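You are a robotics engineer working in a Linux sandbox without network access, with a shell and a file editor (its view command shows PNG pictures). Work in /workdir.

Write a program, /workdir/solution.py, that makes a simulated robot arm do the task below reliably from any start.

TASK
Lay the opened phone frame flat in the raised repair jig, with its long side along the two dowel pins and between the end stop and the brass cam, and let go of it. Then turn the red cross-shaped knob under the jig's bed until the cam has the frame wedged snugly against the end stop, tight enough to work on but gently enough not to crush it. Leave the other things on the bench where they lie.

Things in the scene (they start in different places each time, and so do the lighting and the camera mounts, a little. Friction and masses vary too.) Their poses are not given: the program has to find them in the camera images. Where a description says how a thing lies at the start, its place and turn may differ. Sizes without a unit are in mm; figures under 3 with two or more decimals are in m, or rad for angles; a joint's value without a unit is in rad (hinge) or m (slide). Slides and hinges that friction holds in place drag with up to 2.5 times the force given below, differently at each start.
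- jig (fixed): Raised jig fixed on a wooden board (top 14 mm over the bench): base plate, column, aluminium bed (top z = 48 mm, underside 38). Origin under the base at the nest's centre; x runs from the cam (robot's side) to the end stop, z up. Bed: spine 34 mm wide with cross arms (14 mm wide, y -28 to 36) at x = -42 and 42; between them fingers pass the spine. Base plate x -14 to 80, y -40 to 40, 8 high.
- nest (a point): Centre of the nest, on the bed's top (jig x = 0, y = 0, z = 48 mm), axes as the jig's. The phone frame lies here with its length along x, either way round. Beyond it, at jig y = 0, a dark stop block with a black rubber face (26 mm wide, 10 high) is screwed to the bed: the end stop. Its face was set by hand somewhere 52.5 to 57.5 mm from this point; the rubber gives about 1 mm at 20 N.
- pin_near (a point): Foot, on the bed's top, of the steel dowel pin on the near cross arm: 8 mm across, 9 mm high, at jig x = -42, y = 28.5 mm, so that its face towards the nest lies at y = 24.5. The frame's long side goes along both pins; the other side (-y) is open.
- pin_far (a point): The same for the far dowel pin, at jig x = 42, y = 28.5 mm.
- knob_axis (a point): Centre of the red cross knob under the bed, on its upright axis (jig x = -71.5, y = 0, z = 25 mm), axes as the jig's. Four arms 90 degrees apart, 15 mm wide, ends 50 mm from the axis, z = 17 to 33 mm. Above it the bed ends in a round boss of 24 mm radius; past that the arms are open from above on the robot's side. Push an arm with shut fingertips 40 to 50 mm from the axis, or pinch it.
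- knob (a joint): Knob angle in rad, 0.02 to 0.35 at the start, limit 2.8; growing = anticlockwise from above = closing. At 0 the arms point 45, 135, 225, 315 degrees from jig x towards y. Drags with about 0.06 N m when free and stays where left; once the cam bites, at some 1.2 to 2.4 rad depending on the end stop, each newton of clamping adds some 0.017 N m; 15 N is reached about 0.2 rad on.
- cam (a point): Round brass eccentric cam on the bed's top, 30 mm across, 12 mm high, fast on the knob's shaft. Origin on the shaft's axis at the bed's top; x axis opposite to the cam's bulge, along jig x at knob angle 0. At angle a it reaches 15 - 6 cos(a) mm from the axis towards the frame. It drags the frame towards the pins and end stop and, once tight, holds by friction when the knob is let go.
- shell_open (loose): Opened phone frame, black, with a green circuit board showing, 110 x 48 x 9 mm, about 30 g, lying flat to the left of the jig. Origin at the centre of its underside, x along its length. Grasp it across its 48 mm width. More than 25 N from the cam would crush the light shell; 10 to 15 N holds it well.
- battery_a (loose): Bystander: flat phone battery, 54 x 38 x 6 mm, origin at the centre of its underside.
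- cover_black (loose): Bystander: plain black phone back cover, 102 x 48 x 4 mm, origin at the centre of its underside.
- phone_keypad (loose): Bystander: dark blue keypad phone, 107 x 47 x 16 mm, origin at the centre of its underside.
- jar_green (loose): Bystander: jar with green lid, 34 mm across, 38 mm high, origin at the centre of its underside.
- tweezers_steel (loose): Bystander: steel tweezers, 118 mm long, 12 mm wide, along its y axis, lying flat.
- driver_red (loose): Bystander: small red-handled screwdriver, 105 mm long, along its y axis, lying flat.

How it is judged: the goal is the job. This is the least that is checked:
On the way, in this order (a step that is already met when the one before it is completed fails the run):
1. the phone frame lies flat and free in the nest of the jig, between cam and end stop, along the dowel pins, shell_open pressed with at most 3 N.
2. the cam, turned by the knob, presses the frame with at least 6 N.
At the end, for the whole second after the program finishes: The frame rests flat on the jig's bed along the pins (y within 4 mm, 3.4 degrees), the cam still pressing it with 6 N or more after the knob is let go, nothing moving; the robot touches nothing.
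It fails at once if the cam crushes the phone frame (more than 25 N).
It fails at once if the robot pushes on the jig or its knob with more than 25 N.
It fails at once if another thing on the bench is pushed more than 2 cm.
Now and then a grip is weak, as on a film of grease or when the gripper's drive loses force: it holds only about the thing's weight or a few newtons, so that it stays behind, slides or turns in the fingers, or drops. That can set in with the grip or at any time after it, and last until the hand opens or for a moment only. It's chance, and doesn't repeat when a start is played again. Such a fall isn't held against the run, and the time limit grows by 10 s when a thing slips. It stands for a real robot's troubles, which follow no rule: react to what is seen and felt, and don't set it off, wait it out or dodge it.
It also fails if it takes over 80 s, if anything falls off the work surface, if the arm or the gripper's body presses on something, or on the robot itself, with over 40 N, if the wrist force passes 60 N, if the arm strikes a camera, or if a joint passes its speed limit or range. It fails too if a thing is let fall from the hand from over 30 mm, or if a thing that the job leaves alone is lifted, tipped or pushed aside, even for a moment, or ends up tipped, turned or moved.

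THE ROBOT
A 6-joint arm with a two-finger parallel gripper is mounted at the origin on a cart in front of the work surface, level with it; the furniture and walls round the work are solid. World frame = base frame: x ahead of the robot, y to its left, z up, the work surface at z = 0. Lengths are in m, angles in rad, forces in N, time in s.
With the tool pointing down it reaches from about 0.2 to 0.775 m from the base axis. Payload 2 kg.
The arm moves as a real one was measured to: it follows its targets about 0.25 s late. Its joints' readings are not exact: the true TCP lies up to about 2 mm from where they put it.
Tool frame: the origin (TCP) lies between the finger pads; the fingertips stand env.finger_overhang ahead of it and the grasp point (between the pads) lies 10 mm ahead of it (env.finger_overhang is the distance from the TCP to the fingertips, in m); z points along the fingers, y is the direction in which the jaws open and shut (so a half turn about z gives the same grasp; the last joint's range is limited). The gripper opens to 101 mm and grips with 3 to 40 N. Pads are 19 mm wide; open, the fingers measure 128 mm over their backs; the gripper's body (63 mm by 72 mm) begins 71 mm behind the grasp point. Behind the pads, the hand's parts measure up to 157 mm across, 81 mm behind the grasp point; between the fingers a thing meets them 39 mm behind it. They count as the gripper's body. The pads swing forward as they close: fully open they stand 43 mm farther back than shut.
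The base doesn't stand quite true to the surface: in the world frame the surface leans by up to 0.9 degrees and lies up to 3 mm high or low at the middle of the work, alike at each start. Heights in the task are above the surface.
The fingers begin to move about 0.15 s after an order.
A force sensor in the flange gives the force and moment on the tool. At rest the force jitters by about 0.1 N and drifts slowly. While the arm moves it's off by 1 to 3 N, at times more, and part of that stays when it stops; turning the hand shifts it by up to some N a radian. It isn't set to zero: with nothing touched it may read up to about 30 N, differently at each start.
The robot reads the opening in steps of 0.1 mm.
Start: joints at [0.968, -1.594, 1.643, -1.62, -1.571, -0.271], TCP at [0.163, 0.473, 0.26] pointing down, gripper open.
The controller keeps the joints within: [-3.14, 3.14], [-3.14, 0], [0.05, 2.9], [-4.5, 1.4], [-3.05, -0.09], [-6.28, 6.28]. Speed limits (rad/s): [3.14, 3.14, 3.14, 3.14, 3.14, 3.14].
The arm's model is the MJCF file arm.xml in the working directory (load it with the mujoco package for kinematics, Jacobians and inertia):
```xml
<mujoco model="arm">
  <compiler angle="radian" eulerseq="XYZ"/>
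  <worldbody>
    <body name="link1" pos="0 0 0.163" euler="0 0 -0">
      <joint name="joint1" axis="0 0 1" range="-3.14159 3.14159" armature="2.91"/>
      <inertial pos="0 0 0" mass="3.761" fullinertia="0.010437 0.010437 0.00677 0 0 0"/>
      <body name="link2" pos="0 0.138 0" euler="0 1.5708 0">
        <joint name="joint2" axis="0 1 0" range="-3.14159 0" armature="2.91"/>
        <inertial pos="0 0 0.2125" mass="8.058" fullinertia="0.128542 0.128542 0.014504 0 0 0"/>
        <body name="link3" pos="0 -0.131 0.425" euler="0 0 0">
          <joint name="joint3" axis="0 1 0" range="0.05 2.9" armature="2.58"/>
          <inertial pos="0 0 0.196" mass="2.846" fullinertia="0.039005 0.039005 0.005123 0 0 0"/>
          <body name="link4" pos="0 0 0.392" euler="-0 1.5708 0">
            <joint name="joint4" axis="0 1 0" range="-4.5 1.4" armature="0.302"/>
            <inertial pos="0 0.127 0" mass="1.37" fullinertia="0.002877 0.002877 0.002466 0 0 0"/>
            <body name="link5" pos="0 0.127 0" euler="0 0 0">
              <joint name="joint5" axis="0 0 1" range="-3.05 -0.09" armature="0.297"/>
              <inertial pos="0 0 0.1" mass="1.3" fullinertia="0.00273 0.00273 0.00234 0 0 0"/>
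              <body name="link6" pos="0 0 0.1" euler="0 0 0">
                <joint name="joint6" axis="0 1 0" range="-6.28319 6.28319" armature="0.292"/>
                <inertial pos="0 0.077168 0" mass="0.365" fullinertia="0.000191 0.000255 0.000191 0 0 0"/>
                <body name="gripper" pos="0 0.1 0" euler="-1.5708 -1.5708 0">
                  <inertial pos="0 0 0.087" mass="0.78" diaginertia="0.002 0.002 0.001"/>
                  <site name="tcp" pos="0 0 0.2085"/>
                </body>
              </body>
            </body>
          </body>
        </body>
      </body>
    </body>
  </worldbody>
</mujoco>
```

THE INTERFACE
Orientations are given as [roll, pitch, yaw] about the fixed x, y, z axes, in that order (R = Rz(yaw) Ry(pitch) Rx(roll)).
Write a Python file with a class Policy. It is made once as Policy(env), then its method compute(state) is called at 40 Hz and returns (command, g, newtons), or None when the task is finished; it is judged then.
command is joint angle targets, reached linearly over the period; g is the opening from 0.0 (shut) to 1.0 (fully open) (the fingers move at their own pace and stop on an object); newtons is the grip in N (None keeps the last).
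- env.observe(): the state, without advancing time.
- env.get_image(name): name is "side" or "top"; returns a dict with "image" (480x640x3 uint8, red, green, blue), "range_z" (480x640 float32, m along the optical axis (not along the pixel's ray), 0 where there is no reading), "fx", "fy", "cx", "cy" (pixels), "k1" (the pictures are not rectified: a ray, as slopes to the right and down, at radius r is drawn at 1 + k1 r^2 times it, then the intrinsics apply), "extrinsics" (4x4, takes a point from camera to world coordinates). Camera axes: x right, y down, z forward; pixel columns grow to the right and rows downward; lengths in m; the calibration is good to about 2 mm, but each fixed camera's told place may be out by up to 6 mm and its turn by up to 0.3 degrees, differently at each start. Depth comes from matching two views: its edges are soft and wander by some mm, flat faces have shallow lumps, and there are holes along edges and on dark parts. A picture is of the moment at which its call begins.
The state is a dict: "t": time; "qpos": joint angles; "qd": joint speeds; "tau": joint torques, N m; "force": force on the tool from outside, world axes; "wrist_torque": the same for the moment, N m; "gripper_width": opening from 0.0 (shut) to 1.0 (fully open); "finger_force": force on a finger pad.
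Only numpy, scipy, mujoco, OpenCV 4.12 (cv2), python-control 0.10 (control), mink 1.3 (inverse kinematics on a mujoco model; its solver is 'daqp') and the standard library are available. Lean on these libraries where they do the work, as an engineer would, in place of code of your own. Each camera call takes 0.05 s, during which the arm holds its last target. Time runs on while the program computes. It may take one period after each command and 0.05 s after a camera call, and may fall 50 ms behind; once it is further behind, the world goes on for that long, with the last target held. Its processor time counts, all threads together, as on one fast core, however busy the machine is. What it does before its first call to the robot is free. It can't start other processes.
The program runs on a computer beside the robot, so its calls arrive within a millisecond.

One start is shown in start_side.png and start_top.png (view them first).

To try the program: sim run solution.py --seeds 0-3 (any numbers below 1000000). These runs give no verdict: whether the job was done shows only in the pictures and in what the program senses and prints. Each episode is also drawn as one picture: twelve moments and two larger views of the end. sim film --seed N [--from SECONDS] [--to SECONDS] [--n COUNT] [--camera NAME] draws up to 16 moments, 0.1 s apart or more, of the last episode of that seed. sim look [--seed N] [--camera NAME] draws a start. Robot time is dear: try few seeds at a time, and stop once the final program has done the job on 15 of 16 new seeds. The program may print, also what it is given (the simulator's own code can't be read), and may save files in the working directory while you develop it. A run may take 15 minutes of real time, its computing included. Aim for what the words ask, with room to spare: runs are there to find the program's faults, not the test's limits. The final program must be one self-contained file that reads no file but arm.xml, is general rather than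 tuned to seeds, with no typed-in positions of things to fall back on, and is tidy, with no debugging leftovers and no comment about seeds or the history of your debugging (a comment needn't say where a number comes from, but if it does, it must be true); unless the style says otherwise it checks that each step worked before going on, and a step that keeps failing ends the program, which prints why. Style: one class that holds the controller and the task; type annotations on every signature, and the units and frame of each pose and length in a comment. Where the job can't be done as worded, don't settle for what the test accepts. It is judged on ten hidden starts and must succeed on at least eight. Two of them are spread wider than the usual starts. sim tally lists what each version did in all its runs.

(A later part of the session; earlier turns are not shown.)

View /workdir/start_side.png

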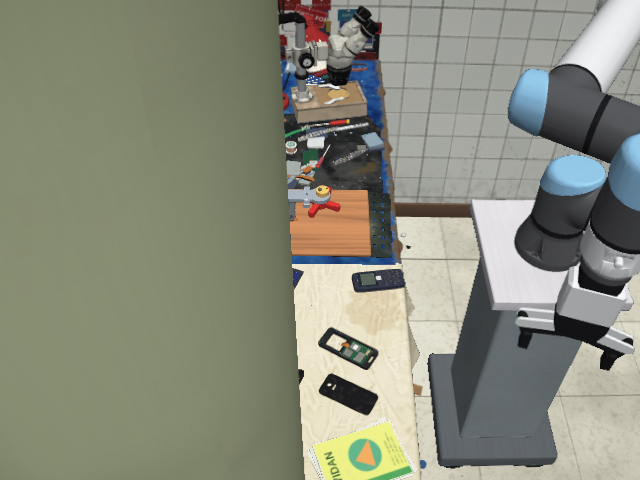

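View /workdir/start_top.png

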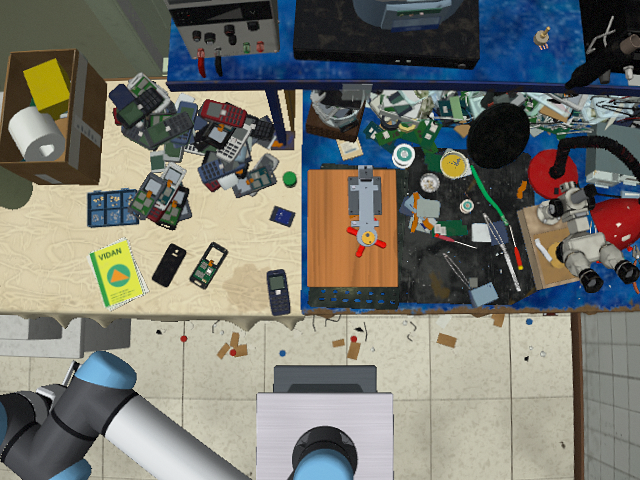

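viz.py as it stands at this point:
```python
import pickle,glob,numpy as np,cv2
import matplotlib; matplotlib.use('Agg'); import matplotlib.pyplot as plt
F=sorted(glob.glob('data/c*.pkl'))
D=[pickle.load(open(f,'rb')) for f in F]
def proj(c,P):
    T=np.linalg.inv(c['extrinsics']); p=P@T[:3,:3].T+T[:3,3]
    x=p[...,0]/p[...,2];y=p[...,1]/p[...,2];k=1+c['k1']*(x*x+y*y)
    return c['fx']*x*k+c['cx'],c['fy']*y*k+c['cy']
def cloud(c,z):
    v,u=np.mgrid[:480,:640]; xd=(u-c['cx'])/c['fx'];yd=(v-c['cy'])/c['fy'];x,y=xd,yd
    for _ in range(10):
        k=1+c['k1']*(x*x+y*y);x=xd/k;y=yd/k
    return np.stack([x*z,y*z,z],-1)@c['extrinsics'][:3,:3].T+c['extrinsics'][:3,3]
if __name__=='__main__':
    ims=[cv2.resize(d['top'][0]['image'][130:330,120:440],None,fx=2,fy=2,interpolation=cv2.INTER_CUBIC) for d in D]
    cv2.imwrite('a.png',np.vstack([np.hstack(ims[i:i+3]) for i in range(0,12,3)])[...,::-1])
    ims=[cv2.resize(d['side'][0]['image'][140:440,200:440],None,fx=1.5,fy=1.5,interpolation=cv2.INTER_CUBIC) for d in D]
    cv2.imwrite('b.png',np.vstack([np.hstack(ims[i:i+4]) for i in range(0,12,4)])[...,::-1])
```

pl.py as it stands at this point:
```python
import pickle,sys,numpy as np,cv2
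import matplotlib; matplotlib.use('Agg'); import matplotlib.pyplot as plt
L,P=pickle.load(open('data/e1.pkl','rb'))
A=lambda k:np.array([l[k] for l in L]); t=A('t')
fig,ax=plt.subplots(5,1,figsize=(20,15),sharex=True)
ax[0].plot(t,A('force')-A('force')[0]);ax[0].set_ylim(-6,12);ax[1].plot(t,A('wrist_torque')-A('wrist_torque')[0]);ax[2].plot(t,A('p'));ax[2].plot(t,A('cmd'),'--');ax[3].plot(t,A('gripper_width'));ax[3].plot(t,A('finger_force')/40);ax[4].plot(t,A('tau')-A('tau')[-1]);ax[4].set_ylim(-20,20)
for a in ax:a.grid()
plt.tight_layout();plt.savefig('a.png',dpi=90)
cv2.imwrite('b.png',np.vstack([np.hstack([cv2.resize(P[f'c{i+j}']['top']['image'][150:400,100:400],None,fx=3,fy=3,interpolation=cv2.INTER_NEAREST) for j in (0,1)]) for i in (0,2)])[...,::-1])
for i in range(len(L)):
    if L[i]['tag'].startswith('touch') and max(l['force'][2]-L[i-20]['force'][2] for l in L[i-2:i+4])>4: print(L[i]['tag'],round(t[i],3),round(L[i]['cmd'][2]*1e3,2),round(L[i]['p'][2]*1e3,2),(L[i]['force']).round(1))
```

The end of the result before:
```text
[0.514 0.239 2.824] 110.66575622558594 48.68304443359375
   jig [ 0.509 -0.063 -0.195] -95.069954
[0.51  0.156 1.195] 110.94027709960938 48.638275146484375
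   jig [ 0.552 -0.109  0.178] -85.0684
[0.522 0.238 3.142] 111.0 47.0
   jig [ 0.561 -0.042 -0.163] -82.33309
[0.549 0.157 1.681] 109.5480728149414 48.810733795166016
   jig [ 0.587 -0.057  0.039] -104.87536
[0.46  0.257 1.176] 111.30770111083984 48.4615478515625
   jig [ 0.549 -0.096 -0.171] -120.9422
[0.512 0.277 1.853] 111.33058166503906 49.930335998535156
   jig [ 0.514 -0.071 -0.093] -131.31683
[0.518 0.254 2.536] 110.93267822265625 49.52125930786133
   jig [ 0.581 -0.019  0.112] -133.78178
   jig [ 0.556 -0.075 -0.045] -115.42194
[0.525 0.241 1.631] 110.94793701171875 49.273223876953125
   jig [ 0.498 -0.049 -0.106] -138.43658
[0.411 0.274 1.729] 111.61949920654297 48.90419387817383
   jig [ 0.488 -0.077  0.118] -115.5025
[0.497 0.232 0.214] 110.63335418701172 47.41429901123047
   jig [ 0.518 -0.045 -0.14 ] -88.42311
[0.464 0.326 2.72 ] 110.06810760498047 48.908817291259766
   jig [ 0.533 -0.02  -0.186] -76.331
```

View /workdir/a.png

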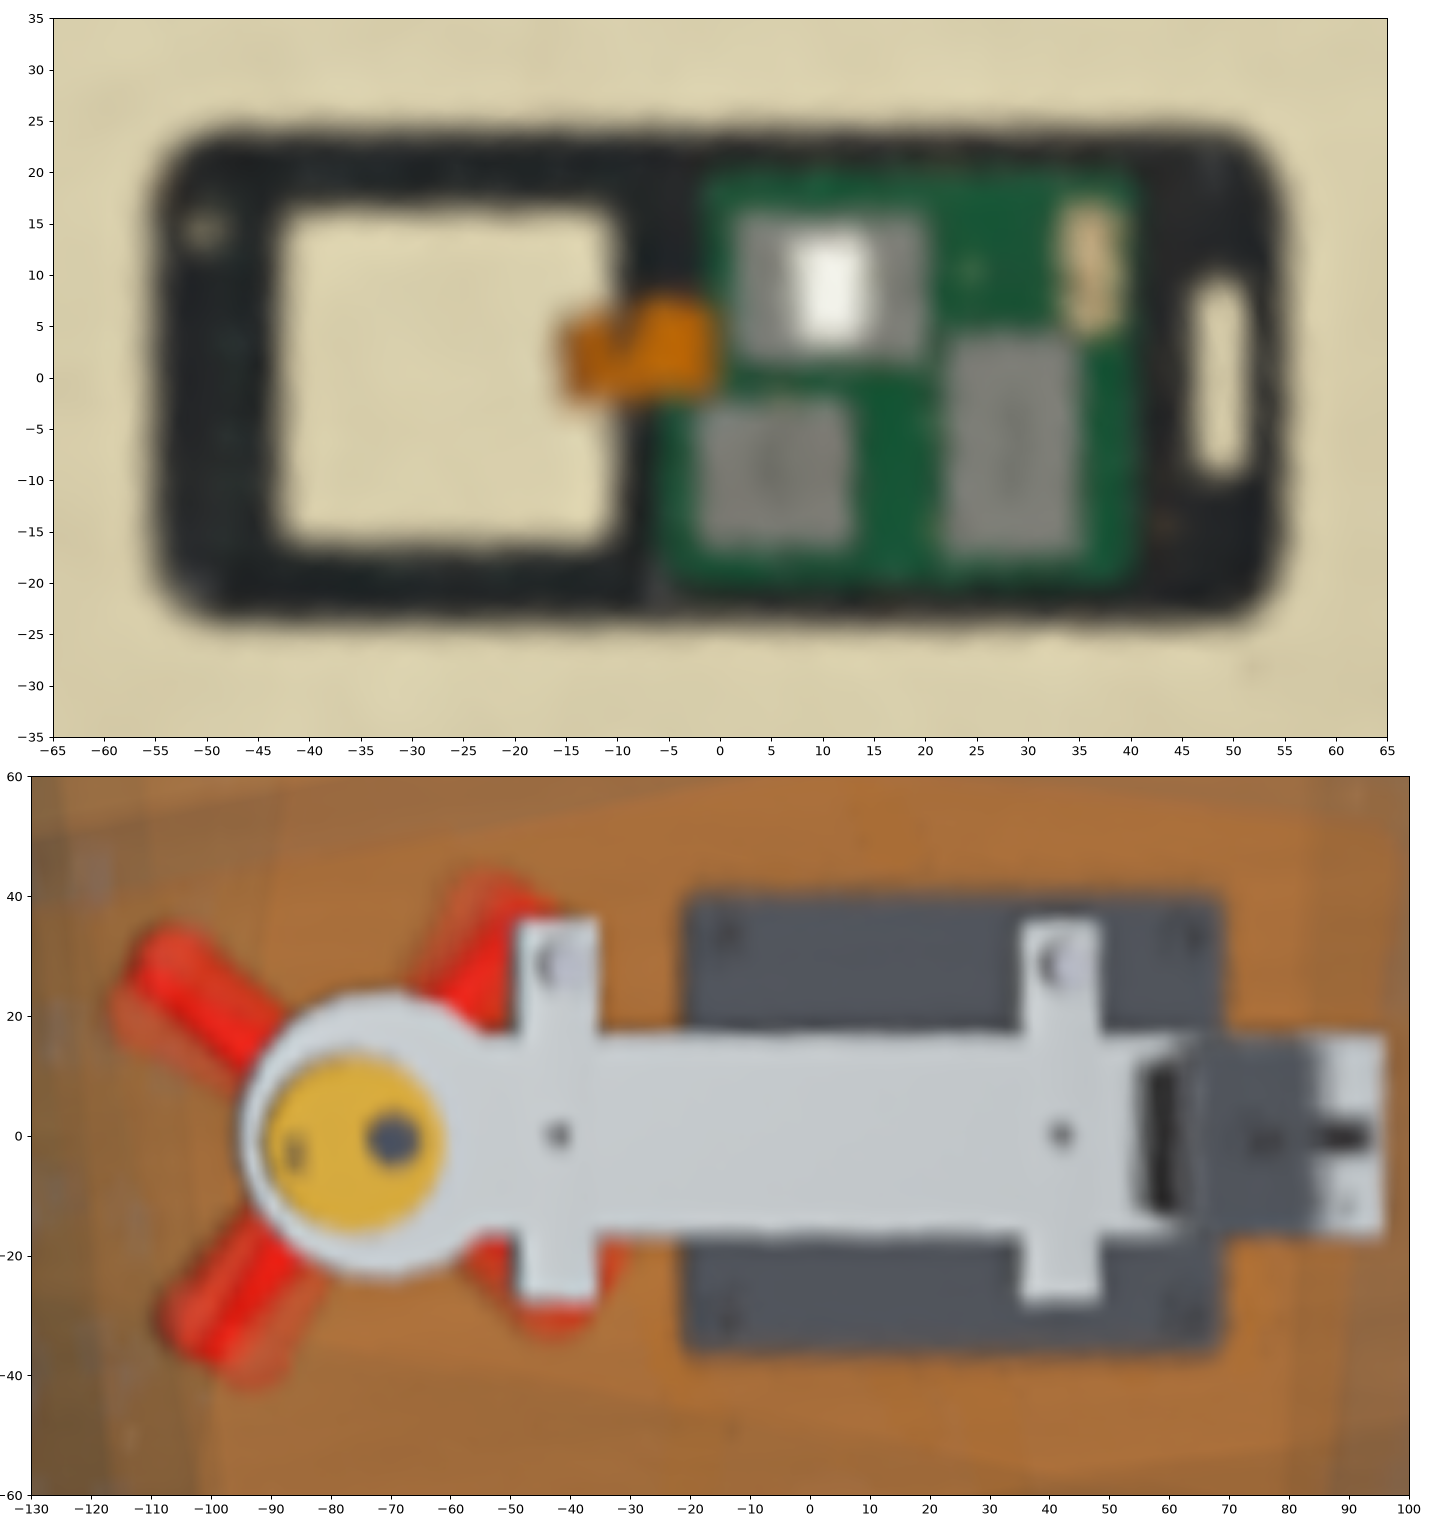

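```bash
cd /workdir; cat > solution.py <<'E'
"""Lay the phone frame in the repair jig and clamp it with the cam knob.

The top camera finds the frame and the jig; a look at the robot's own fingertips takes out
the camera's offset. Heights, the pins and the clamping force are found by touch.

Units are m, rad, s and N unless a comment says mm. Frames:
  world: the robot's base frame.
  jig:   origin at the nest's centre on the bed's top, x to the end stop, y to the pins.
  frame: origin at the centre of the phone frame's underside, x towards its circuit board.
  tool:  origin at the TCP, z along the fingers, y along the jaws' travel.
A "planar pose" is (x, y, yaw) in the world. A "hand pose" is the TCP's (x, y, z, pitch, yaw)
in the world, with pitch 0 for fingers pointing straight down.
"""
from collections.abc import Callable, Generator, Sequence
from typing import Any

import cv2
import mink
import mujoco
import numpy as np
from scipy.optimize import minimize
from scipy.spatial.transform import Rotation

Steps = Generator[None, None, Any]  # yields once per control period
Guard = Callable[[], bool]  # true when a move has to stop

MM = 1e-3
PERIOD = 0.025

# Gripper, m.
MAX_OPENING = 0.101
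LINK_LENGTH, LINK_ANGLE = 0.060, 0.12  # the pads' swinging link; its angle (rad) when shut
TIP_HALF = (0.0095, 0.0125)  # half size of the shut fingertips, tool x and y
SENSOR_TO_TCP = 0.2085  # from the point the wrist moment refers to, along tool z
GRASP_OPENING = 0.060
GRIP_FORCE = 15.0  # N

# Phone frame and jig, m; lengths in the jig frame unless they say otherwise.
FRAME_LENGTH, FRAME_WIDTH, FRAME_HEIGHT = 0.110, 0.048, 0.009
BED_HEIGHT = 0.062  # over the bench
CAM_TOP = 0.012
CAM_RADIUS, CAM_THROW = 0.015, 0.006
PIN_FACE_Y = 0.0245
KNOB_X, KNOB_Z = -0.0715, -0.023
ARM_HALF_WIDTH = 0.0075
PUSH_RADIUS = 0.042  # of the fingertips, along the knob's arm
CARRY_HEIGHT = 0.092  # of the fingertips over the bench
TORQUE_PER_NEWTON = 0.017  # N m on the knob per N of clamping
CLAMP_FORCE = 12.5  # N

# Looks from above, painted in order: (x0, y0, x1, y1, corner radius) in mm in the thing's
# own frame, and a colour (None: see-through).
FRAME_PATCHES = (
    ((-55, -24, 55, 24, 8), (35, 37, 38)), ((-43, -16.5, -10.5, 16.5, 0), None),
    ((46, -10, 52, 10, 0), None), ((-5, -20, 41, 20, 0), (28, 88, 56)),
    ((1.5, 1.5, 20.5, 16, 0), (128, 128, 122)), ((-2, -17, 13, -2, 0), (128, 128, 122)),
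    ((22, -17.5, 35.5, 4.5, 0), (128, 128, 122)), ((7, 3, 14.5, 14, 0), (235, 235, 228)),
    ((33.5, 4, 39, 17, 0), (185, 165, 120)), ((-15, -2.5, 0, 7, 0), (180, 100, 12)),
)
JIG_PATCHES = (
    ((-90, -42, 80, 42, 0), (170, 110, 58)), ((-96, -46, -28, 46, 0), None),
    ((-21, -38, 69, 40, 0), (80, 84, 94)), ((-100, -28, -50, 28, 25), (190, 80, 45)),
    ((-72, -17, 96, 17, 0), (195, 200, 204)), ((-95.5, -24, -47.5, 24, 24), (195, 200, 204)),
    ((-49, -28, -35, 36, 0), (195, 200, 204)), ((35, -28, 49, 36, 0), (195, 200, 204)),
    ((-91, -16, -61, 14, 15), (215, 172, 62)), ((55, -15, 85, 15, 0), (70, 73, 82)),
)
# Straight edges (x0, y0, x1, y1) in mm in the thing's own frame, bright on their left.
FRAME_EDGES = (
    (-47, 24, 47, 24), (47, -24, -47, -24), (55, 16, 55, -16), (-55, -16, -55, 16),
    (-41, -16.5, -13, -16.5), (-13, 16.5, -41, 16.5), (-43, 14, -43, -14),
    (-10.5, -14, -10.5, -5), (35.5, -16, 35.5, 2), (22, 0, 22, -16), (13, -15, 13, -4),
    (-2, -4, -2, -15), (19, 16, 3, 16), (0, -17, 11, -17), (24, -17.5, 34, -17.5),
)
JIG_EDGES = (
    (33, 17, -33, 17), (-33, -17, 33, -17),
    (-49, 35, -49, 19), (-35, 19, -35, 35), (-49, -19, -49, -27), (-35, -27, -35, -19),
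    (35, 35, 35, 19), (49, 19, 49, 35), (35, -19, 35, -27), (49, -27, 49, -19),
    (-47, -28, -37, -28), (37, -28, 47, -28), (-37, 36, -47, 36), (47, 36, 37, 36),
)
SEARCH_AREA = (0.30, -0.45, 0.78, 0.62)  # x0, y0, x1, y1 in the world: the arm's reach ahead
SEARCH_CELL = 0.003
MIN_MATCH = 0.6  # least normalised correlation that counts as found


class Policy:
    """Controller and task. The task is a generator that sets targets and yields each period."""

    def __init__(self, env: Any) -> None:
        self.env = env
        self.model = mujoco.MjModel.from_xml_path("arm.xml")
        self.measured = mink.Configuration(self.model)
        self.commanded = mink.Configuration(self.model)
        self.ik_task = mink.FrameTask("tcp", "site", position_cost=1.0, orientation_cost=0.3)
        self.ik_limits = [mink.ConfigurationLimit(self.model)]
        self._sense(env.observe())
        self.commanded.update(self.state["qpos"])
        yaw = np.arctan2(self.tool_axes[1, 0], self.tool_axes[0, 0])
        self.target = np.array([*self.tcp, 0.0, yaw])  # hand pose
        self.opening = MAX_OPENING  # m
        self.zero_force = np.zeros(3)  # N, tool axes
        self.zero_moment = np.zeros(3)  # N m, tool axes
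        self.shot: dict[str, Any] = {}  # the latest top picture with its calibration
        self.camera_shift = np.zeros(3)  # m, world: correction to the camera's told place
        self.bench_z = 0.0  # m, world: the bench's top where the frame started
        self.bed_z = BED_HEIGHT  # m, world: the bed's top
        self.frame_depth_z = 0.0  # m, world: the frame's top on the bench, as depth reads it
        self.jig = np.zeros(3)  # planar pose
        self.free_x = (0.0, 0.0)  # m, jig x: the faces of the open cam and of the end stop
        self.steps = self._task()

    def compute(self, state: dict[str, Any]) -> tuple[np.ndarray, float, float] | None:
        """Advance the task by one period; return joint targets, opening and grip force."""
        self._sense(state)
        try:
            next(self.steps)
        except StopIteration:
            return None
        except RuntimeError as error:
            print(f"Stopped at {state['t']:.1f} s: {error}")
            return None
        return self.commanded.q, self.opening / MAX_OPENING, GRIP_FORCE

    # ---- The task ----

    def _task(self) -> Steps:
        """Find the things, load the jig, clamp the frame and check the result."""
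        self._look()
        yield from self._calibrate_camera()
        self._survey_jig()
        frame = self._find_frame(self.bench_z)
        self.frame_depth_z = self._depth_z(frame, self.bench_z)
        yield from self._load(frame)
        angle = yield from self._clamp()
        yield from self._park_and_look()
        frame = self._find_frame(self.bed_z)
        x, y, turn = self._in_jig(frame)
        slack = self._wrap(angle - self._find_knob_angle(), np.pi / 2)
        self._report(f"end: frame at x {x / MM:.1f}, y {y / MM:.1f} mm, {np.degrees(turn):.1f} deg; "
                     f"knob {slack:.2f} rad short of where it was left")
        gap = self.free_x[1] - FRAME_LENGTH / 2 - x  # m, from the frame to the end stop
        if abs(gap) > 2.5 * MM or abs(y) > 3 * MM or abs(turn) > 0.05 or abs(slack) > 0.15:
            raise RuntimeError("the frame or the knob did not stay in place")
        self._report("done")

    def _load(self, frame: np.ndarray) -> Steps:
        """Move the frame from its planar pose into the nest, from anew if it slips."""
        rise = 0.0  # m: how far over the bench the frame lies
        for attempt in range(5):
            sag = yield from self._pick(frame, rise, first=attempt == 0)
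            if sag is not None:
                yield from self._place(*sag)
            yield from self._park_and_look()
            frame, rise = self._find_loose_frame()
            x, y, turn = self._in_jig(frame)
            self._report(f"frame at jig x {x / MM:.1f}, y {y / MM:.1f} mm, "
                         f"{np.degrees(turn):.1f} deg, {rise / MM:.0f} mm over the bench")
            room = min(x - self.free_x[0], self.free_x[1] - x) - FRAME_LENGTH / 2
            if self._on_bed(rise) and room > 0.5 * MM and -2 * MM < y < 2 * MM and abs(turn) < 0.035:
                return
        raise RuntimeError("the frame would not go into the nest")

    def _calibrate_camera(self) -> Steps:
        """Show the shut fingertips to the camera and shift it to where they really are."""
        before = self.shot
        tip = self._clear_spot()  # m, world
        away = tip - self._camera_place()
        pitch = -0.6 - np.arctan2(np.hypot(*away[:2]), -away[2])
        yaw = np.arctan2(away[1], away[0])
        tcp = tip - self._rotation(pitch, yaw)[:, 2] * self.env.finger_overhang
        self.opening = 0.0
        yield from self._move([*tcp, pitch, yaw])
        for _ in range(3):
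            yield from self._settle()
            self._look()
            shift, contrast = self._find_fingertips(before["image"])
            if contrast > 0.4:
                self.camera_shift[:2] -= shift
                self.shot = before
                self._report(f"camera shifted by {np.round(-shift / MM, 1)} mm")
                return
        raise RuntimeError("the camera does not see the fingertips")

    def _survey_jig(self) -> None:
        """Measure the jig's planar pose and the free length between cam and end stop."""
        pose = self._search(JIG_PATCHES, self.bed_z, np.arange(-0.9, 0.91, 0.06), "jig")
        self.jig = self._fit_edges(pose, self.bed_z, JIG_EDGES, channel=2)
        xs = np.arange(49, 61, 0.1) * MM
        grid = self._grid(xs, np.arange(-9, 10) * MM)
        profile = self._sample(self.jig, self.bed_z, grid)[..., 2].mean(axis=0)
        stop_x = xs[np.argmax(profile < (profile.max() + profile.min()) / 2)]
        cam_x = KNOB_X + CAM_RADIUS - CAM_THROW * np.cos(self._find_knob_angle())
        self.free_x = (cam_x, stop_x)
        self._report(f"jig at {np.round(self.jig, 4)}, end stop at {stop_x / MM:.1f} mm")

    def _pick(self, frame: np.ndarray, rise: float, first: bool) -> Steps:
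        """Grasp and lift the frame, which lies at a planar pose, `rise` m over the bench.

        Returns None if that failed, or else the frame's origin in m from the TCP: along
        world x of a hand at the jig's yaw, and downwards.
        """
        under_z = self.bench_z + rise  # m, world: the frame's underside
        frame = np.array([*frame[:2], self.jig[2] + self._wrap(frame[2] - self.jig[2], np.pi)])
        along = self._choose_grasp(frame, rise)
        xy = self._to_world(frame, np.array([along, 0.0]))
        tips = self._tip_reach(GRASP_OPENING)
        self.opening = GRASP_OPENING
        yield from self._move([*xy, self.bench_z + CARRY_HEIGHT + tips, 0.0, frame[2]])
        yield from self._move_z(under_z + tips + (0.018 if rise else 0.010))
        yield from self._settle()
        if self._on_bed(rise):
            grasp_z = under_z + self._tip_reach(FRAME_WIDTH) - 0.002
            touch = yield from self._descend(grasp_z, 0.005, 3.0)
            if touch is not None:
                grasp_z = touch[2] + self._tip_reach(FRAME_WIDTH) - tips + 0.001
        else:
            touch = yield from self._descend(under_z + tips - 0.018, 0.005 if rise else 0.008, 3.0)
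            if touch is None:
                self._report("found nothing under the frame")
                return None
            under_z = touch[2] - tips
            grasp_z = under_z + self._tip_reach(FRAME_WIDTH) + 0.001
        if first:
            frame = self._level_to(under_z, frame)
            xy = self._to_world(frame, np.array([along, 0.0]))
        yield from self._move([*xy, grasp_z, 0.0, frame[2]])
        yield from self._settle()
        self.opening = 0.0
        yield from self._wait(0.7)
        self._report(f"gripped {self._width() / MM:.1f} mm with {self.state['finger_force']:.1f} N "
                     f"at z {under_z / MM:.1f} mm")
        if abs(self._width() - FRAME_WIDTH) > 3 * MM:
            yield from self._release()
            return None
        lift_z = self.bench_z + CARRY_HEIGHT + self._tip_reach(FRAME_WIDTH)
        yield from self._move_z(lift_z, guard=self._frame_lost)
        return -along, grasp_z - under_z

    def _place(self, ahead: float, below: float) -> Steps:
        """Set the frame on the bed, midway between cam and end stop, and slide it to the pins.

        The frame's origin is `ahead` m from the TCP along its length and `below` m under it.
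        """
        start_y = PIN_FACE_Y - FRAME_WIDTH / 2 - 3.5 * MM
        xy = self._to_world(self.jig, np.array([np.mean(self.free_x) - ahead, start_y]))
        rest_z = self.bed_z + below  # m, world: the TCP with the frame on the bed
        yield from self._move([*xy, self.target[2], 0.0, self.jig[2]], guard=self._frame_lost)
        yield from self._move_z(rest_z + CAM_TOP + 0.005, guard=self._frame_lost)
        yield from self._settle()
        touch = yield from self._descend(rest_z + 0.005, 0.008, 3.0, self._frame_lost)
        if touch is None:
            touch = yield from self._descend(rest_z - 0.009, 0.004, 5.0, self._frame_lost)
        if self._frame_lost():
            self._report("the frame slipped out of the hand")
            return
        if touch is not None:
            self._report(f"touched down {(touch[2] - rest_z) / MM:.1f} mm over the expected bed")
            if abs(touch[2] - rest_z) < 0.006:
                self.bed_z = touch[2] - below
                yield from self._slide_to_pins(touch)
        yield from self._release()

    def _slide_to_pins(self, touch: np.ndarray) -> Steps:
        """Lift the frame a hair off the bed (TCP at `touch`, world) and feel for the pins."""
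        yield from self._move_z(touch[2] + 0.6 * MM)
        yield from self._settle()
        self._tare()
        side = np.array([-np.sin(self.jig[2]), np.cos(self.jig[2]), 0.0])  # jig y in the world
        pins = yield from self._creep(side, 7 * MM, 0.004, lambda: self._side_force() @ side < -1.5)
        if pins is not None:
            self._report(f"met the pins after {(pins - touch) @ side / MM:.1f} mm")
            yield from self._move([*(pins - 0.2 * MM * side), *self.target[3:]])
        yield from self._settle()

    def _release(self) -> Steps:
        """Open the fingers just enough to clear the frame."""
        self.opening = GRASP_OPENING
        yield from self._wait(0.5)

    def _clamp(self) -> Steps:
        """Push one arm of the knob round until the frame is tight; return the knob's angle."""
        angle = self._find_knob_angle() - 0.15  # rad: knob angle that the fingertips stand for
        half_turns = np.round((self.target[4] - self._knob_pose(angle, 0.0)[4]) / np.pi) * np.pi
        pose = self._knob_pose(angle, half_turns)
        self.opening = 0.0
        yield from self._move([*pose[:2], self.target[2], *pose[3:]])
        yield from self._move_z(pose[2] + 0.022)
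        yield from self._settle()
        if (yield from self._descend(pose[2], 0.015, 4.0)) is not None:
            yield from self._move_z(pose[2] + 0.06)
            raise RuntimeError("the fingertips found no room beside the knob's arm")
        yield from self._settle()
        self._tare()

        free_from = angle + 0.35  # rad: by here the fingertips surely push the arm
        drags: list[float] = []  # N m, while the cam is still free
        torque, clamping, speed = 0.0, 0.0, 0.0  # N m, N, rad/s
        while clamping < CLAMP_FORCE and angle < 2.75:
            wanted = 0.07 if clamping > 3.0 else 0.5 if free_from < angle < 1.0 else 0.2
            speed = min(wanted, speed + 1.5 * PERIOD)
            angle += speed * PERIOD
            self._command(self._knob_pose(angle, half_turns))
            yield
            torque += 0.4 * (self._knob_torque() - torque)
            if angle > free_from and (angle < 1.2 or clamping < 1.0):
                drags.append(torque)
            drag = np.median(drags[-40:]) if len(drags) > 10 else 0.17
            clamping = (torque - drag) / TORQUE_PER_NEWTON
        reached = angle + self._wrap(self._tool_yaw() - self.target[4], np.pi)
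        self._report(f"knob at {reached:.2f} rad, drag {drag:.3f} N m, clamping {clamping:.1f} N")
        self._command(self._knob_pose(reached - 0.02, half_turns))
        yield from self._wait(0.2)
        yield from self._move(self._knob_pose(reached - 0.12, half_turns))
        yield from self._settle()
        if clamping < CLAMP_FORCE or reached < 1.1:
            yield from self._park_and_look()
            raise RuntimeError("the cam did not bite on the frame where it should")
        return reached

    def _knob_pose(self, angle: float, half_turns: float) -> np.ndarray:
        """Hand pose that puts the back of a shut finger against the knob's second arm."""
        axis = self._to_world(self.jig, np.array([KNOB_X, 0.0]))
        heading = self.jig[2] + 0.75 * np.pi + angle
        behind = np.array([PUSH_RADIUS, -ARM_HALF_WIDTH - TIP_HALF[1]])  # m, the arm's frame
        xy = self._to_world(np.array([*axis, heading]), behind)
        z = self.bed_z + KNOB_Z - 0.008 + self.env.finger_overhang
        return np.array([*xy, z, 0.0, heading + half_turns])

    def _park_and_look(self) -> Steps:
        """Rise, draw back under the camera, where the arm hides nothing, and take a picture."""
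        z = self.bench_z + CARRY_HEIGHT + 0.02 + self.env.finger_overhang
        yield from self._move_z(max(z, self.target[2]))
        xy = self._camera_place()[:2] - [0.04, 0.0]
        yield from self._move([*xy, *self.target[2:]])
        yield from self._wait(0.2)
        self._look()

    def _level_to(self, bench_z: float, frame: np.ndarray) -> np.ndarray:
        """Adopt the felt bench height; slide the jig's and frame's poses along their rays."""
        camera = self._camera_place()
        scale = (camera[2] - bench_z) / (camera[2] - self.bench_z)
        self.bed_z += bench_z - self.bench_z
        self.bench_z = bench_z
        self.jig[:2] = camera[:2] + scale * (self.jig[:2] - camera[:2])
        return np.array([*(camera[:2] + scale * (frame[:2] - camera[:2])), frame[2]])

    def _on_bed(self, rise: float) -> bool:
        """Whether a thing `rise` m over the bench is up on the jig's bed."""
        return rise > 0.75 * BED_HEIGHT

    def _report(self, text: str) -> None:
        print(f"{self.state['t']:5.1f} s  {text}")

    # ---- Motion ----

    def _command(self, pose: Sequence[float] | np.ndarray) -> None:
        """Set the joint targets for a hand pose close to the last one."""
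        self.target = np.array(pose, dtype=float)
        rotation = mink.SO3.from_matrix(self._rotation(*self.target[3:]))
        self.ik_task.set_target(mink.SE3.from_rotation_and_translation(rotation, self.target[:3]))
        for _ in range(2):
            step = mink.solve_ik(self.commanded, [self.ik_task], 1.0, "daqp", 1e-9,
                                 limits=self.ik_limits)
            self.commanded.integrate_inplace(step, 1.0)

    def _move(self, pose: Sequence[float] | np.ndarray, guard: Guard | None = None) -> Steps:
        """Go straight to a hand pose on a minimum-jerk profile, unless the guard trips."""
        start = self.target
        change = np.asarray(pose) - start
        length, turn = np.linalg.norm(change[:3]), np.linalg.norm(change[3:])
        duration = max(0.15, 2.4 * np.sqrt(length), 1.1 * np.sqrt(turn), 0.9 * turn)
        for u in np.linspace(0.0, 1.0, int(duration / PERIOD) + 1)[1:]:
            if guard is not None and guard():
                return
            self._command(start + change * u**3 * (10 - 15 * u + 6 * u**2))
            yield

    def _move_z(self, z: float, guard: Guard | None = None) -> Steps:
        """Move the TCP straight up or down to world height z."""
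        yield from self._move([*self.target[:2], z, *self.target[3:]], guard)

    def _creep(self, direction: np.ndarray, length: float, speed: float, guard: Guard) -> Steps:
        """Move along a world direction; return the TCP's place where the guard trips, or None."""
        start = self.target
        for travel in np.arange(speed * PERIOD, length + 0.25 * speed, speed * PERIOD):
            if guard():
                place = self.tcp
                self._command([*(place - 0.25 * speed * direction), *start[3:]])
                yield from self._wait(0.075)
                self._command([*(place - 0.2 * MM * direction), *start[3:]])
                return place
            self._command([*(start[:3] + min(travel, length) * direction), *start[3:]])
            yield
        return None

    def _descend(self, z: float, speed: float, force: float, abort: Guard | None = None) -> Steps:
        """Creep down to world height z; return the TCP's place if `force` N stops it, or None."""
        self._tare()

        def stop() -> bool:
            return self._force()[2] > force or (abort is not None and abort())

        return (yield from self._creep(np.array([0.0, 0.0, -1.0]), self.target[2] - z, speed, stop))

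    def _settle(self) -> Steps:
        """Wait until the arm has caught up with its target."""
        for _ in range(int(0.8 / PERIOD)):
            yield
            if np.linalg.norm(self.tcp - self.target[:3]) < 0.2 * MM:
                return

    def _wait(self, seconds: float) -> Steps:
        for _ in range(round(seconds / PERIOD)):
            yield

    # ---- Touch ----

    def _sense(self, state: dict[str, Any]) -> None:
        """Take in the robot's state, and the TCP's place (m) and axes in the world."""
        self.state = state
        self.measured.update(state["qpos"])
        tool = self.measured.get_transform_frame_to_world("tcp", "site")
        self.tcp, self.tool_axes = tool.translation(), tool.rotation().as_matrix()

    def _tare(self) -> None:
        """Zero the force sensor; its offset turns with the tool."""
        self.zero_force = self.tool_axes.T @ self.state["force"]
        self.zero_moment = self.tool_axes.T @ self.state["wrist_torque"]

    def _force(self) -> np.ndarray:
        """Force on the tool since the last tare, N, world axes."""
        return self.state["force"] - self.tool_axes @ self.zero_force

    def _moment(self) -> np.ndarray:
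        """Moment on the tool since the last tare, N m, world axes."""
        return self.state["wrist_torque"] - self.tool_axes @ self.zero_moment

    def _side_force(self) -> np.ndarray:
        """Level force on the fingertips, N, world axes, from the moment: it is far less noisy."""
        lever = SENSOR_TO_TCP + self._tip_reach(self._width()) - 0.006
        return np.cross(self._moment(), self.tool_axes[:, 2]) / lever

    def _knob_torque(self) -> float:
        """Torque in N m with which the hand turns the knob towards closing."""
        axis = self._to_world(self.jig, np.array([KNOB_X, 0.0]))
        lever = np.array([*(self.tcp[:2] - axis), 0.0])
        return -float(self._moment()[2] + np.cross(lever, self._side_force())[2])

    def _width(self) -> float:
        """Opening between the pads, m."""
        return self.state["gripper_width"] * MAX_OPENING

    def _frame_lost(self) -> bool:
        return self._width() < FRAME_WIDTH - 6 * MM

    def _tip_reach(self, opening: float) -> float:
        """How far the fingertips stand ahead of the TCP at an opening, both in m."""
        swing = np.arcsin(np.sin(LINK_ANGLE) + opening / 2 / LINK_LENGTH)
        return self.env.finger_overhang - LINK_LENGTH * (np.cos(LINK_ANGLE) - np.cos(swing))

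    def _tool_yaw(self) -> float:
        return float(np.arctan2(self.tool_axes[1, 0], self.tool_axes[0, 0]))

    # ---- Sight ----

    def _look(self) -> None:
        self.shot = self.env.get_image("top")
        self.shot["image"] = self.shot["image"].astype(np.float32)

    def _camera_place(self) -> np.ndarray:
        """The top camera's corrected place, m, world."""
        return self.shot["extrinsics"][:3, 3] + self.camera_shift

    def _read(self, picture: np.ndarray, points: np.ndarray, nearest: bool = False) -> np.ndarray:
        """Values of a top picture at the pixels that show a 2-D array of world points (m)."""
        shot = self.shot
        seen = (points - self._camera_place()) @ shot["extrinsics"][:3, :3]
        slopes = seen[..., :2] / seen[..., 2:]
        slopes *= 1 + shot["k1"] * np.sum(slopes**2, axis=-1, keepdims=True)
        pixels = slopes * [shot["fx"], shot["fy"]] + [shot["cx"], shot["cy"]]
        return cv2.remap(picture, pixels.astype(np.float32), None,
                         cv2.INTER_NEAREST if nearest else cv2.INTER_LINEAR)

    def _level_points(self, pose: np.ndarray, z: float, points: np.ndarray) -> np.ndarray:
        """World points (m) at height z for points (m) given in a planar pose's frame."""
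        xy = self._to_world(pose, points)
        return np.concatenate([xy, np.full((*xy.shape[:-1], 1), z)], axis=-1)

    def _sample(self, pose: np.ndarray, z: float, points: np.ndarray) -> np.ndarray:
        """Colours at points (m) in a planar pose's frame, at world height z."""
        return self._read(self.shot["image"], self._level_points(pose, z, points))

    def _sample_heights(self, pose: np.ndarray, z: float, points: np.ndarray) -> np.ndarray:
        """World heights (m) by depth, NaN in its holes, along the rays of `_sample`."""
        rays = self._level_points(pose, z, points) - self._camera_place()
        depth = self._read(self.shot["range_z"], rays + self._camera_place(), nearest=True)
        scale = np.where(depth > 0, depth, np.nan) / (rays @ self.shot["extrinsics"][:3, 2])
        return self._camera_place()[2] + scale * rays[..., 2]

    def _depth_z(self, frame: np.ndarray, z: float) -> float:
        """World height (m) by depth of the circuit board of the frame lying at height z."""
        board = self._grid(np.arange(-8, 36, 2) * MM, np.arange(-14, 15, 2) * MM)
        return float(np.nanmedian(self._sample_heights(frame, z + FRAME_HEIGHT, board)))

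    def _search(self, patches: tuple, z: float, yaws: np.ndarray, name: str) -> np.ndarray:
        """Rough planar pose of a painted shape at world height z, by template matching."""
        x0, y0, x1, y1 = SEARCH_AREA
        area = self._grid(np.arange(x0, x1, SEARCH_CELL), np.arange(y0, y1, SEARCH_CELL))
        view = self._sample(np.zeros(3), z, area)
        half = int(max(np.hypot(*patch[0][2:4]) for patch in patches) * MM / SEARCH_CELL) + 2
        cells = np.arange(-half, half + 1) * SEARCH_CELL
        canvas = np.arange(-130.0, 131.0)  # mm
        painted = self._paint(patches, self._grid(canvas, canvas))
        best_score, best_pose = MIN_MATCH, None
        for yaw in yaws:
            where = self._to_world(np.array([0.0, 0.0, -yaw]), self._grid(cells, cells)) / MM
            turned = cv2.remap(painted, (where - canvas[0]).astype(np.float32), None, cv2.INTER_LINEAR)
            mask = (turned[..., 3] > 0.7).astype(np.uint8)
            template = turned[..., :3] / np.maximum(turned[..., 3:], 0.7)
            scores = cv2.matchTemplate(view, template, cv2.TM_CCOEFF_NORMED, mask=mask)
            scores = np.where(np.abs(scores) <= 1, scores, 0)
            _, score, _, (column, row) = cv2.minMaxLoc(scores)
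            if score > best_score:
                best_score, best_pose = score, np.array([*area[row + half, column + half], yaw])
        if best_pose is None:
            raise RuntimeError(f"the {name} is not to be seen")
        self.score = best_score
        return best_pose

    def _fit_edges(self, pose: np.ndarray, z: float, edges: tuple, channel: int) -> np.ndarray:
        """Refine a planar pose at world height z for the most contrast across known edges."""
        points = self._edge_pairs(edges)
        units = np.array([MM, MM, 0.02])

        def cost(step: np.ndarray) -> float:
            bright, dark = self._sample(pose + step * units, z, points)[..., channel]
            return float(np.mean(dark - bright))

        simplex = np.vstack([np.zeros(3), 1.5 * np.eye(3)]) - 0.4
        fit = minimize(cost, np.zeros(3), method="Nelder-Mead",
                       options={"initial_simplex": simplex, "xatol": 0.03, "fatol": 0.1})
        return pose + fit.x * units

    def _find_frame(self, z: float) -> np.ndarray:
        """Planar pose of the frame, if its underside is at world height z."""
        middle = z + FRAME_HEIGHT / 2
        pose = self._search(FRAME_PATCHES, middle, np.arange(0, 2 * np.pi, 0.12), "phone frame")
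        return self._fit_edges(pose, middle, FRAME_EDGES, channel=1)

    def _find_loose_frame(self) -> tuple[np.ndarray, float]:
        """Planar pose of the frame wherever it lies, and its height in m over the bench."""
        frame = self._find_frame(self.bed_z)
        rise = self._depth_z(frame, self.bed_z) - self.frame_depth_z
        if self._on_bed(rise):
            return frame, self.bed_z - self.bench_z
        rise = rise if rise > 0.005 else 0.0
        return self._find_frame(self.bench_z + rise), rise

    def _find_knob_angle(self) -> float:
        """The knob's angle from its red arms, rad, within a quarter turn from -0.5 on."""
        angles = np.arange(0, 2 * np.pi, np.pi / 360)
        rings = np.arange(32, 45)[:, None, None] * MM * np.stack([np.cos(angles), np.sin(angles)], -1)
        colours = self._sample(self.jig, self.bed_z + KNOB_Z, rings + [KNOB_X, 0.0])
        red = np.clip((colours[..., 0] - 2 * colours[..., 1]) / (colours[..., 0] + 1), 0, 0.3).mean(0)
        open_side = np.abs(angles - np.pi) < np.pi / 2  # holds two whole arms' worth of red
        if red[open_side].mean() < 0.02:
            raise RuntimeError("the knob is not to be seen")
        phase = np.angle(np.sum((red * np.exp(4j * angles))[open_side])) / 4
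        return self._wrap(phase - np.pi / 4 - 0.285, np.pi / 2) + 0.285

    def _clear_spot(self) -> np.ndarray:
        """A world point (m) in the air with bare bench behind it as the camera sees it."""
        area = self._grid(np.arange(0.40, 0.62, 2 * MM), np.arange(0.0, 0.42, 2 * MM))
        z = self.bench_z + CARRY_HEIGHT
        green = self._sample(np.zeros(3), z, area)[..., 1]
        bare = np.pad(green > 0.75 * np.percentile(green, 75), 1).astype(np.uint8)
        room = cv2.distanceTransform(bare, cv2.DIST_L2, 5)[1:-1, 1:-1] * 2 * MM
        merit = np.minimum(room, 0.032) - 0.03 * np.linalg.norm(area - area.mean((0, 1)), axis=-1)
        return np.array([*area[np.unravel_index(merit.argmax(), merit.shape)], z])

    def _find_fingertips(self, background: np.ndarray) -> tuple[np.ndarray, float]:
        """Where the fingertips appear less where they are (m, world xy), and their contrast."""
        shade = np.minimum(self.shot["image"][..., 1] / (background[..., 1] + 1), 1.0)
        end, side = self.env.finger_overhang / MM, TIP_HALF[1] / MM
        # The outline of the fingers' upper face, as (tool y, tool z) in mm.
        outline = ((-side + 2, end, side - 2, end), (-side, end - 20, -side, end - 3),
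                   (side, end - 3, side, end - 20))
        pairs = self._edge_pairs(outline, stretch=(1.0, 1.8))
        local = np.concatenate([np.full((*pairs.shape[:2], 1), TIP_HALF[0]), pairs], axis=-1)
        bright, dark = self.tcp + local @ self.tool_axes.T
        shift = np.zeros(3)
        for step, count in ((MM, 18), (0.1 * MM, 12)):
            span = np.arange(-count, count + 1) * step
            tries = shift + np.pad(self._grid(span, span).reshape(-1, 1, 2), ((0, 0), (0, 0), (0, 1)))
            contrast = (self._read(shade, bright + tries) - self._read(shade, dark + tries)).mean(1)
            shift = tries[contrast.argmax(), 0]
        return shift[:2], float(contrast.max())

    def _choose_grasp(self, frame: np.ndarray, rise: float) -> float:
        """Where along the frame (m from its middle) both open fingers have the most room."""
        z = self.bench_z + rise
        offsets = np.arange(-24, 25, 4) * MM
        across = GRASP_OPENING / 2 + np.arange(0, 17, 2) * MM
        footprint = self._grid(np.arange(-12, 13, 2) * MM, np.concatenate([-across, across]))
        costs = []
        for offset in offsets:
            points = footprint + [offset, 0.0]
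            if self._on_bed(rise):
                x, _ = np.moveaxis(self._to_local(self.jig, self._to_world(frame, points)), -1, 0)
                blocked = np.abs(x) > 0.033  # the cross arms and all beyond them
            else:
                heights = self._sample_heights(frame, z, points) - self.frame_depth_z + FRAME_HEIGHT
                red = self._sample(frame, z, points)[..., 0]
                blocked = (heights > rise + 0.014) | (red < 0.6 * np.percentile(red, 90))
            costs.append(blocked.mean() + abs(offset))
        return float(offsets[np.argmin(costs)])

    # ---- Geometry ----

    def _in_jig(self, frame: np.ndarray) -> tuple[float, float, float]:
        """The frame's planar pose as jig x, y (m) and its turn (rad), either way round."""
        x, y = self._to_local(self.jig, frame[:2])
        return x, y, self._wrap(frame[2] - self.jig[2], np.pi)

    @staticmethod
    def _to_world(pose: np.ndarray, points: np.ndarray) -> np.ndarray:
        """World xy (m) of points (m) given in a planar pose's frame."""
        cos, sin = np.cos(pose[2]), np.sin(pose[2])
        return pose[:2] + points @ np.array([[cos, sin], [-sin, cos]])

    @staticmethod
    def _to_local(pose: np.ndarray, points: np.ndarray) -> np.ndarray:
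        """The inverse of `_to_world`."""
        cos, sin = np.cos(pose[2]), np.sin(pose[2])
        return (points - pose[:2]) @ np.array([[cos, -sin], [sin, cos]])

    @staticmethod
    def _rotation(pitch: float, yaw: float) -> np.ndarray:
        """The tool's axes in the world for a hand pose's pitch and yaw."""
        return Rotation.from_euler("xyz", [np.pi, pitch, yaw]).as_matrix()

    @staticmethod
    def _wrap(angle: float, period: float) -> float:
        return (angle + period / 2) % period - period / 2

    @staticmethod
    def _grid(xs: np.ndarray, ys: np.ndarray) -> np.ndarray:
        """All points (x, y), with a row for each y."""
        return np.stack(np.meshgrid(xs, ys), axis=-1)

    @staticmethod
    def _edge_pairs(edges: tuple, stretch: tuple[float, float] = (1.0, 1.0)) -> np.ndarray:
        """Points (m) just to the left (row 0) and to the right (row 1) of edges (mm)."""
        pairs = []
        for x0, y0, x1, y1 in edges:
            length = np.hypot(x1 - x0, y1 - y0)
            line = np.linspace([x0, y0], [x1, y1], int(length) + 1)
            left = 1.5 * np.array([y0 - y1, x1 - x0]) / length * stretch
            pairs.append([line + left, line - left])
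        return np.concatenate(pairs, axis=1) * MM

    @staticmethod
    def _paint(patches: tuple, points: np.ndarray) -> np.ndarray:
        """Softened colour and cover of the patches on a 1 mm grid of points (mm)."""
        picture = np.zeros((*points.shape[:2], 4), np.float32)
        for (x0, y0, x1, y1, radius), colour in patches:
            core = np.clip(points, [x0 + radius, y0 + radius], [x1 - radius, y1 - radius])
            inside = np.linalg.norm(points - core, axis=-1) <= radius
            picture[inside] = 0 if colour is None else (*colour, 1)
        return cv2.GaussianBlur(picture, (0, 0), 1.3)
E
cat > off.py <<'E'
from viz import *
import solution as S,time
class Env:
    finger_overhang=.025
    def __init__(s,d):s.d=d
    def observe(s):return D[0]['st']
    def get_image(s,n):return dict(s.d)
for d in D:
    p=S.Policy(Env(d['top'][0]));p._look();t=time.process_time()
    p._survey_jig();sj=p.score;t1=time.process_time();f=p._find_frame(0.)
    print('     sj %.2f sf %.2f'%(sj,p.score),f.round(4),'knob %.3f'%p._find_knob_angle(),p._clear_spot().round(3),p._choose_grasp(f,0.) if not setattr(p,'frame_depth_z',p._depth_z(f,0)) else 0,round(t1-t,2),round(time.process_time()-t1,2))
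L,P=pickle.load(open('data/e1.pkl','rb'))
p=S.Policy(Env(P['c1']['top']));p._look();p.tcp,p.tool_axes=P['c1']['pose'];print(p._find_fingertips(P['0']['top']['image'].astype('f4')))
A=lambda k:np.array([l[k] for l in L]);t=A('t')
m=(t>17.9)&(t<18.4);print(np.c_[A('force')[m]-A('force')[m][0],A('wrist_torque')[m]-A('wrist_torque')[m][0]].round(2))
for tt in (42.5,44,45,47):
    i=np.searchsorted(t,tt)-1;p._sense(L[i]);print((p.tool_axes.T@A('wrist_torque')[i-5:i].mean(0)).round(3),(p.tool_axes.T@A('force')[i-5:i].mean(0)).round(2))
E
python off.py
```

```text
  0.0 s  jig at [ 0.5086 -0.0629 -0.1969], end stop at 57.2 mm
     sj 0.90 sf 0.70 [0.6263 0.4374 2.6025] knob 0.264 [0.496 0.168 0.092] 0.024 3.99 6.78
  0.0 s  jig at [ 0.5514 -0.1084  0.1781], end stop at 54.3 mm
     sj 0.87 sf 0.85 [0.5093 0.1558 1.1865] knob 0.166 [0.516 0.23  0.092] 0.016 3.23 7.02
  0.0 s  jig at [ 0.5603 -0.0414 -0.1611], end stop at 56.3 mm
     sj 0.90 sf 0.73 [0.522  0.2384 3.1434] knob 0.034 [0.508 0.17  0.092] -0.004 3.52 6.4
  0.0 s  jig at [ 0.5868 -0.0574  0.0346], end stop at 53.4 mm
     sj 0.90 sf 0.85 [0.5493 0.1566 4.8274] knob 0.078 [0.516 0.23  0.092] 0.0 3.51 6.93
  0.0 s  jig at [ 0.5475 -0.0958 -0.1717], end stop at 55.8 mm
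     sj 0.92 sf 0.77 [0.4594 0.2567 4.318 ] knob 0.080 [0.508 0.21  0.092] 0.0 3.69 6.29
  0.0 s  jig at [ 0.5131 -0.0713 -0.0934], end stop at 53.2 mm
     sj 0.91 sf 0.71 [0.5117 0.2761 4.9923] knob 0.044 [0.516 0.178 0.092] 0.0 3.01 6.91
  0.0 s  jig at [ 0.5805 -0.0189  0.1078], end stop at 56.8 mm
     sj 0.91 sf 0.74 [0.5182 0.2536 5.6776] knob 0.329 [0.49  0.18  0.092] 0.0 2.77 7.35
  0.0 s  jig at [ 0.5552 -0.0747 -0.0498], end stop at 58.0 mm
     sj 0.92 sf 0.75 [0.4696 0.1898 6.1038] knob 0.145 [0.51  0.224 0.092] 0.0 3.07 6.71
  0.0 s  jig at [ 0.4974 -0.0491 -0.1062], end stop at 54.6 mm
     sj 0.91 sf 0.75 [0.5246 0.2403 1.6321] knob 0.296 [0.458 0.208 0.092] 0.0 3.64 7.38
  0.0 s  jig at [ 0.4878 -0.0765  0.1168], end stop at 57.2 mm
     sj 0.89 sf 0.75 [0.4113 0.2737 4.8682] knob 0.146 [0.5   0.2   0.092] 0.0 3.24 6.72
  0.0 s  jig at [ 0.5176 -0.0453 -0.1361], end stop at 55.2 mm
     sj 0.89 sf 0.80 [0.4971 0.2314 0.2146] knob 0.287 [0.56  0.184 0.092] -0.004 3.53 7.17
  0.0 s  jig at [ 0.5328 -0.0198 -0.1853], end stop at 53.5 mm
     sj 0.85 sf 0.81 [0.4638 0.3262 5.8598] knob 0.063 [0.508 0.21  0.092] 0.0 3.72 6.86
(array([0.0051, 0.0008]), 0.6209800243377686)
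[[ 0.000e+00  0.000e+00  0.000e+00  0.000e+00  0.000e+00  0.000e+00]
 [-3.000e-02  1.100e-01  1.300e-01  1.000e-02 -0.000e+00 -0.000e+00]
 [-1.100e-01  3.000e-02  3.300e-01  0.000e+00  0.000e+00  0.000e+00]
 [ 1.300e-01  5.000e-02  2.700e-01 -0.000e+00  0.000e+00 -0.000e+00]
 [ 2.900e-01 -2.200e-01  3.800e-01  1.000e-02 -0.000e+00  0.000e+00]
 [ 2.500e-01 -2.600e-01  2.900e-01  1.000e-02 -2.000e-02 -2.000e-02]
 [ 3.500e-01 -4.000e-02  3.300e-01  0.000e+00 -1.000e-02 -1.000e-02]
 [ 2.300e-01 -3.800e-01  1.400e-01 -1.000e-02 -1.000e-02 -0.000e+00]
 [ 1.900e-01 -7.000e-02  2.300e-01  2.000e-02  0.000e+00  1.000e-02]
 [ 3.100e-01 -2.700e-01  2.000e-01  0.000e+00 -1.000e-02 -0.000e+00]
 [-2.700e-01 -2.400e-01  2.780e+00 -0.000e+00  2.400e-01 -0.000e+00]
 [-3.250e+00 -6.000e-01  8.310e+00 -1.200e-01  1.160e+00 -0.000e+00]
 [-5.010e+00 -1.160e+00  1.226e+01 -1.800e-01  1.780e+00  1.000e-02]
 [-6.830e+00 -1.190e+00  1.585e+01 -2.600e-01  2.320e+00  1.000e-02]
 [-6.580e+00 -1.020e+00  1.486e+01 -2.600e-01  2.260e+00  1.000e-02]
 [-2.970e+00 -9.200e-01  7.430e+00 -1.500e-01  1.230e+00  0.000e+00]
 [-6.000e-01 -5.900e-01  1.240e+00 -6.000e-02  2.700e-01  1.000e-02]
 [ 2.300e-01 -4.300e-01 -1.200e-01  0.000e+00 -0.000e+00 -1.000e-02]
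 [ 9.000e-02 -1.100e-01  3.000e-01  1.000e-02  0.000e+00  1.000e-02]]
[-0.023  0.245  0.074] [ 8.21 -1.99 10.54]
[-0.086  0.249  0.077] [ 8.35 -0.07 10.42]
[-0.128  0.237  0.071] [ 8.14  1.12 10.77]
[-0.134  0.222  0.067] [ 7.01  1.16 10.69]
```

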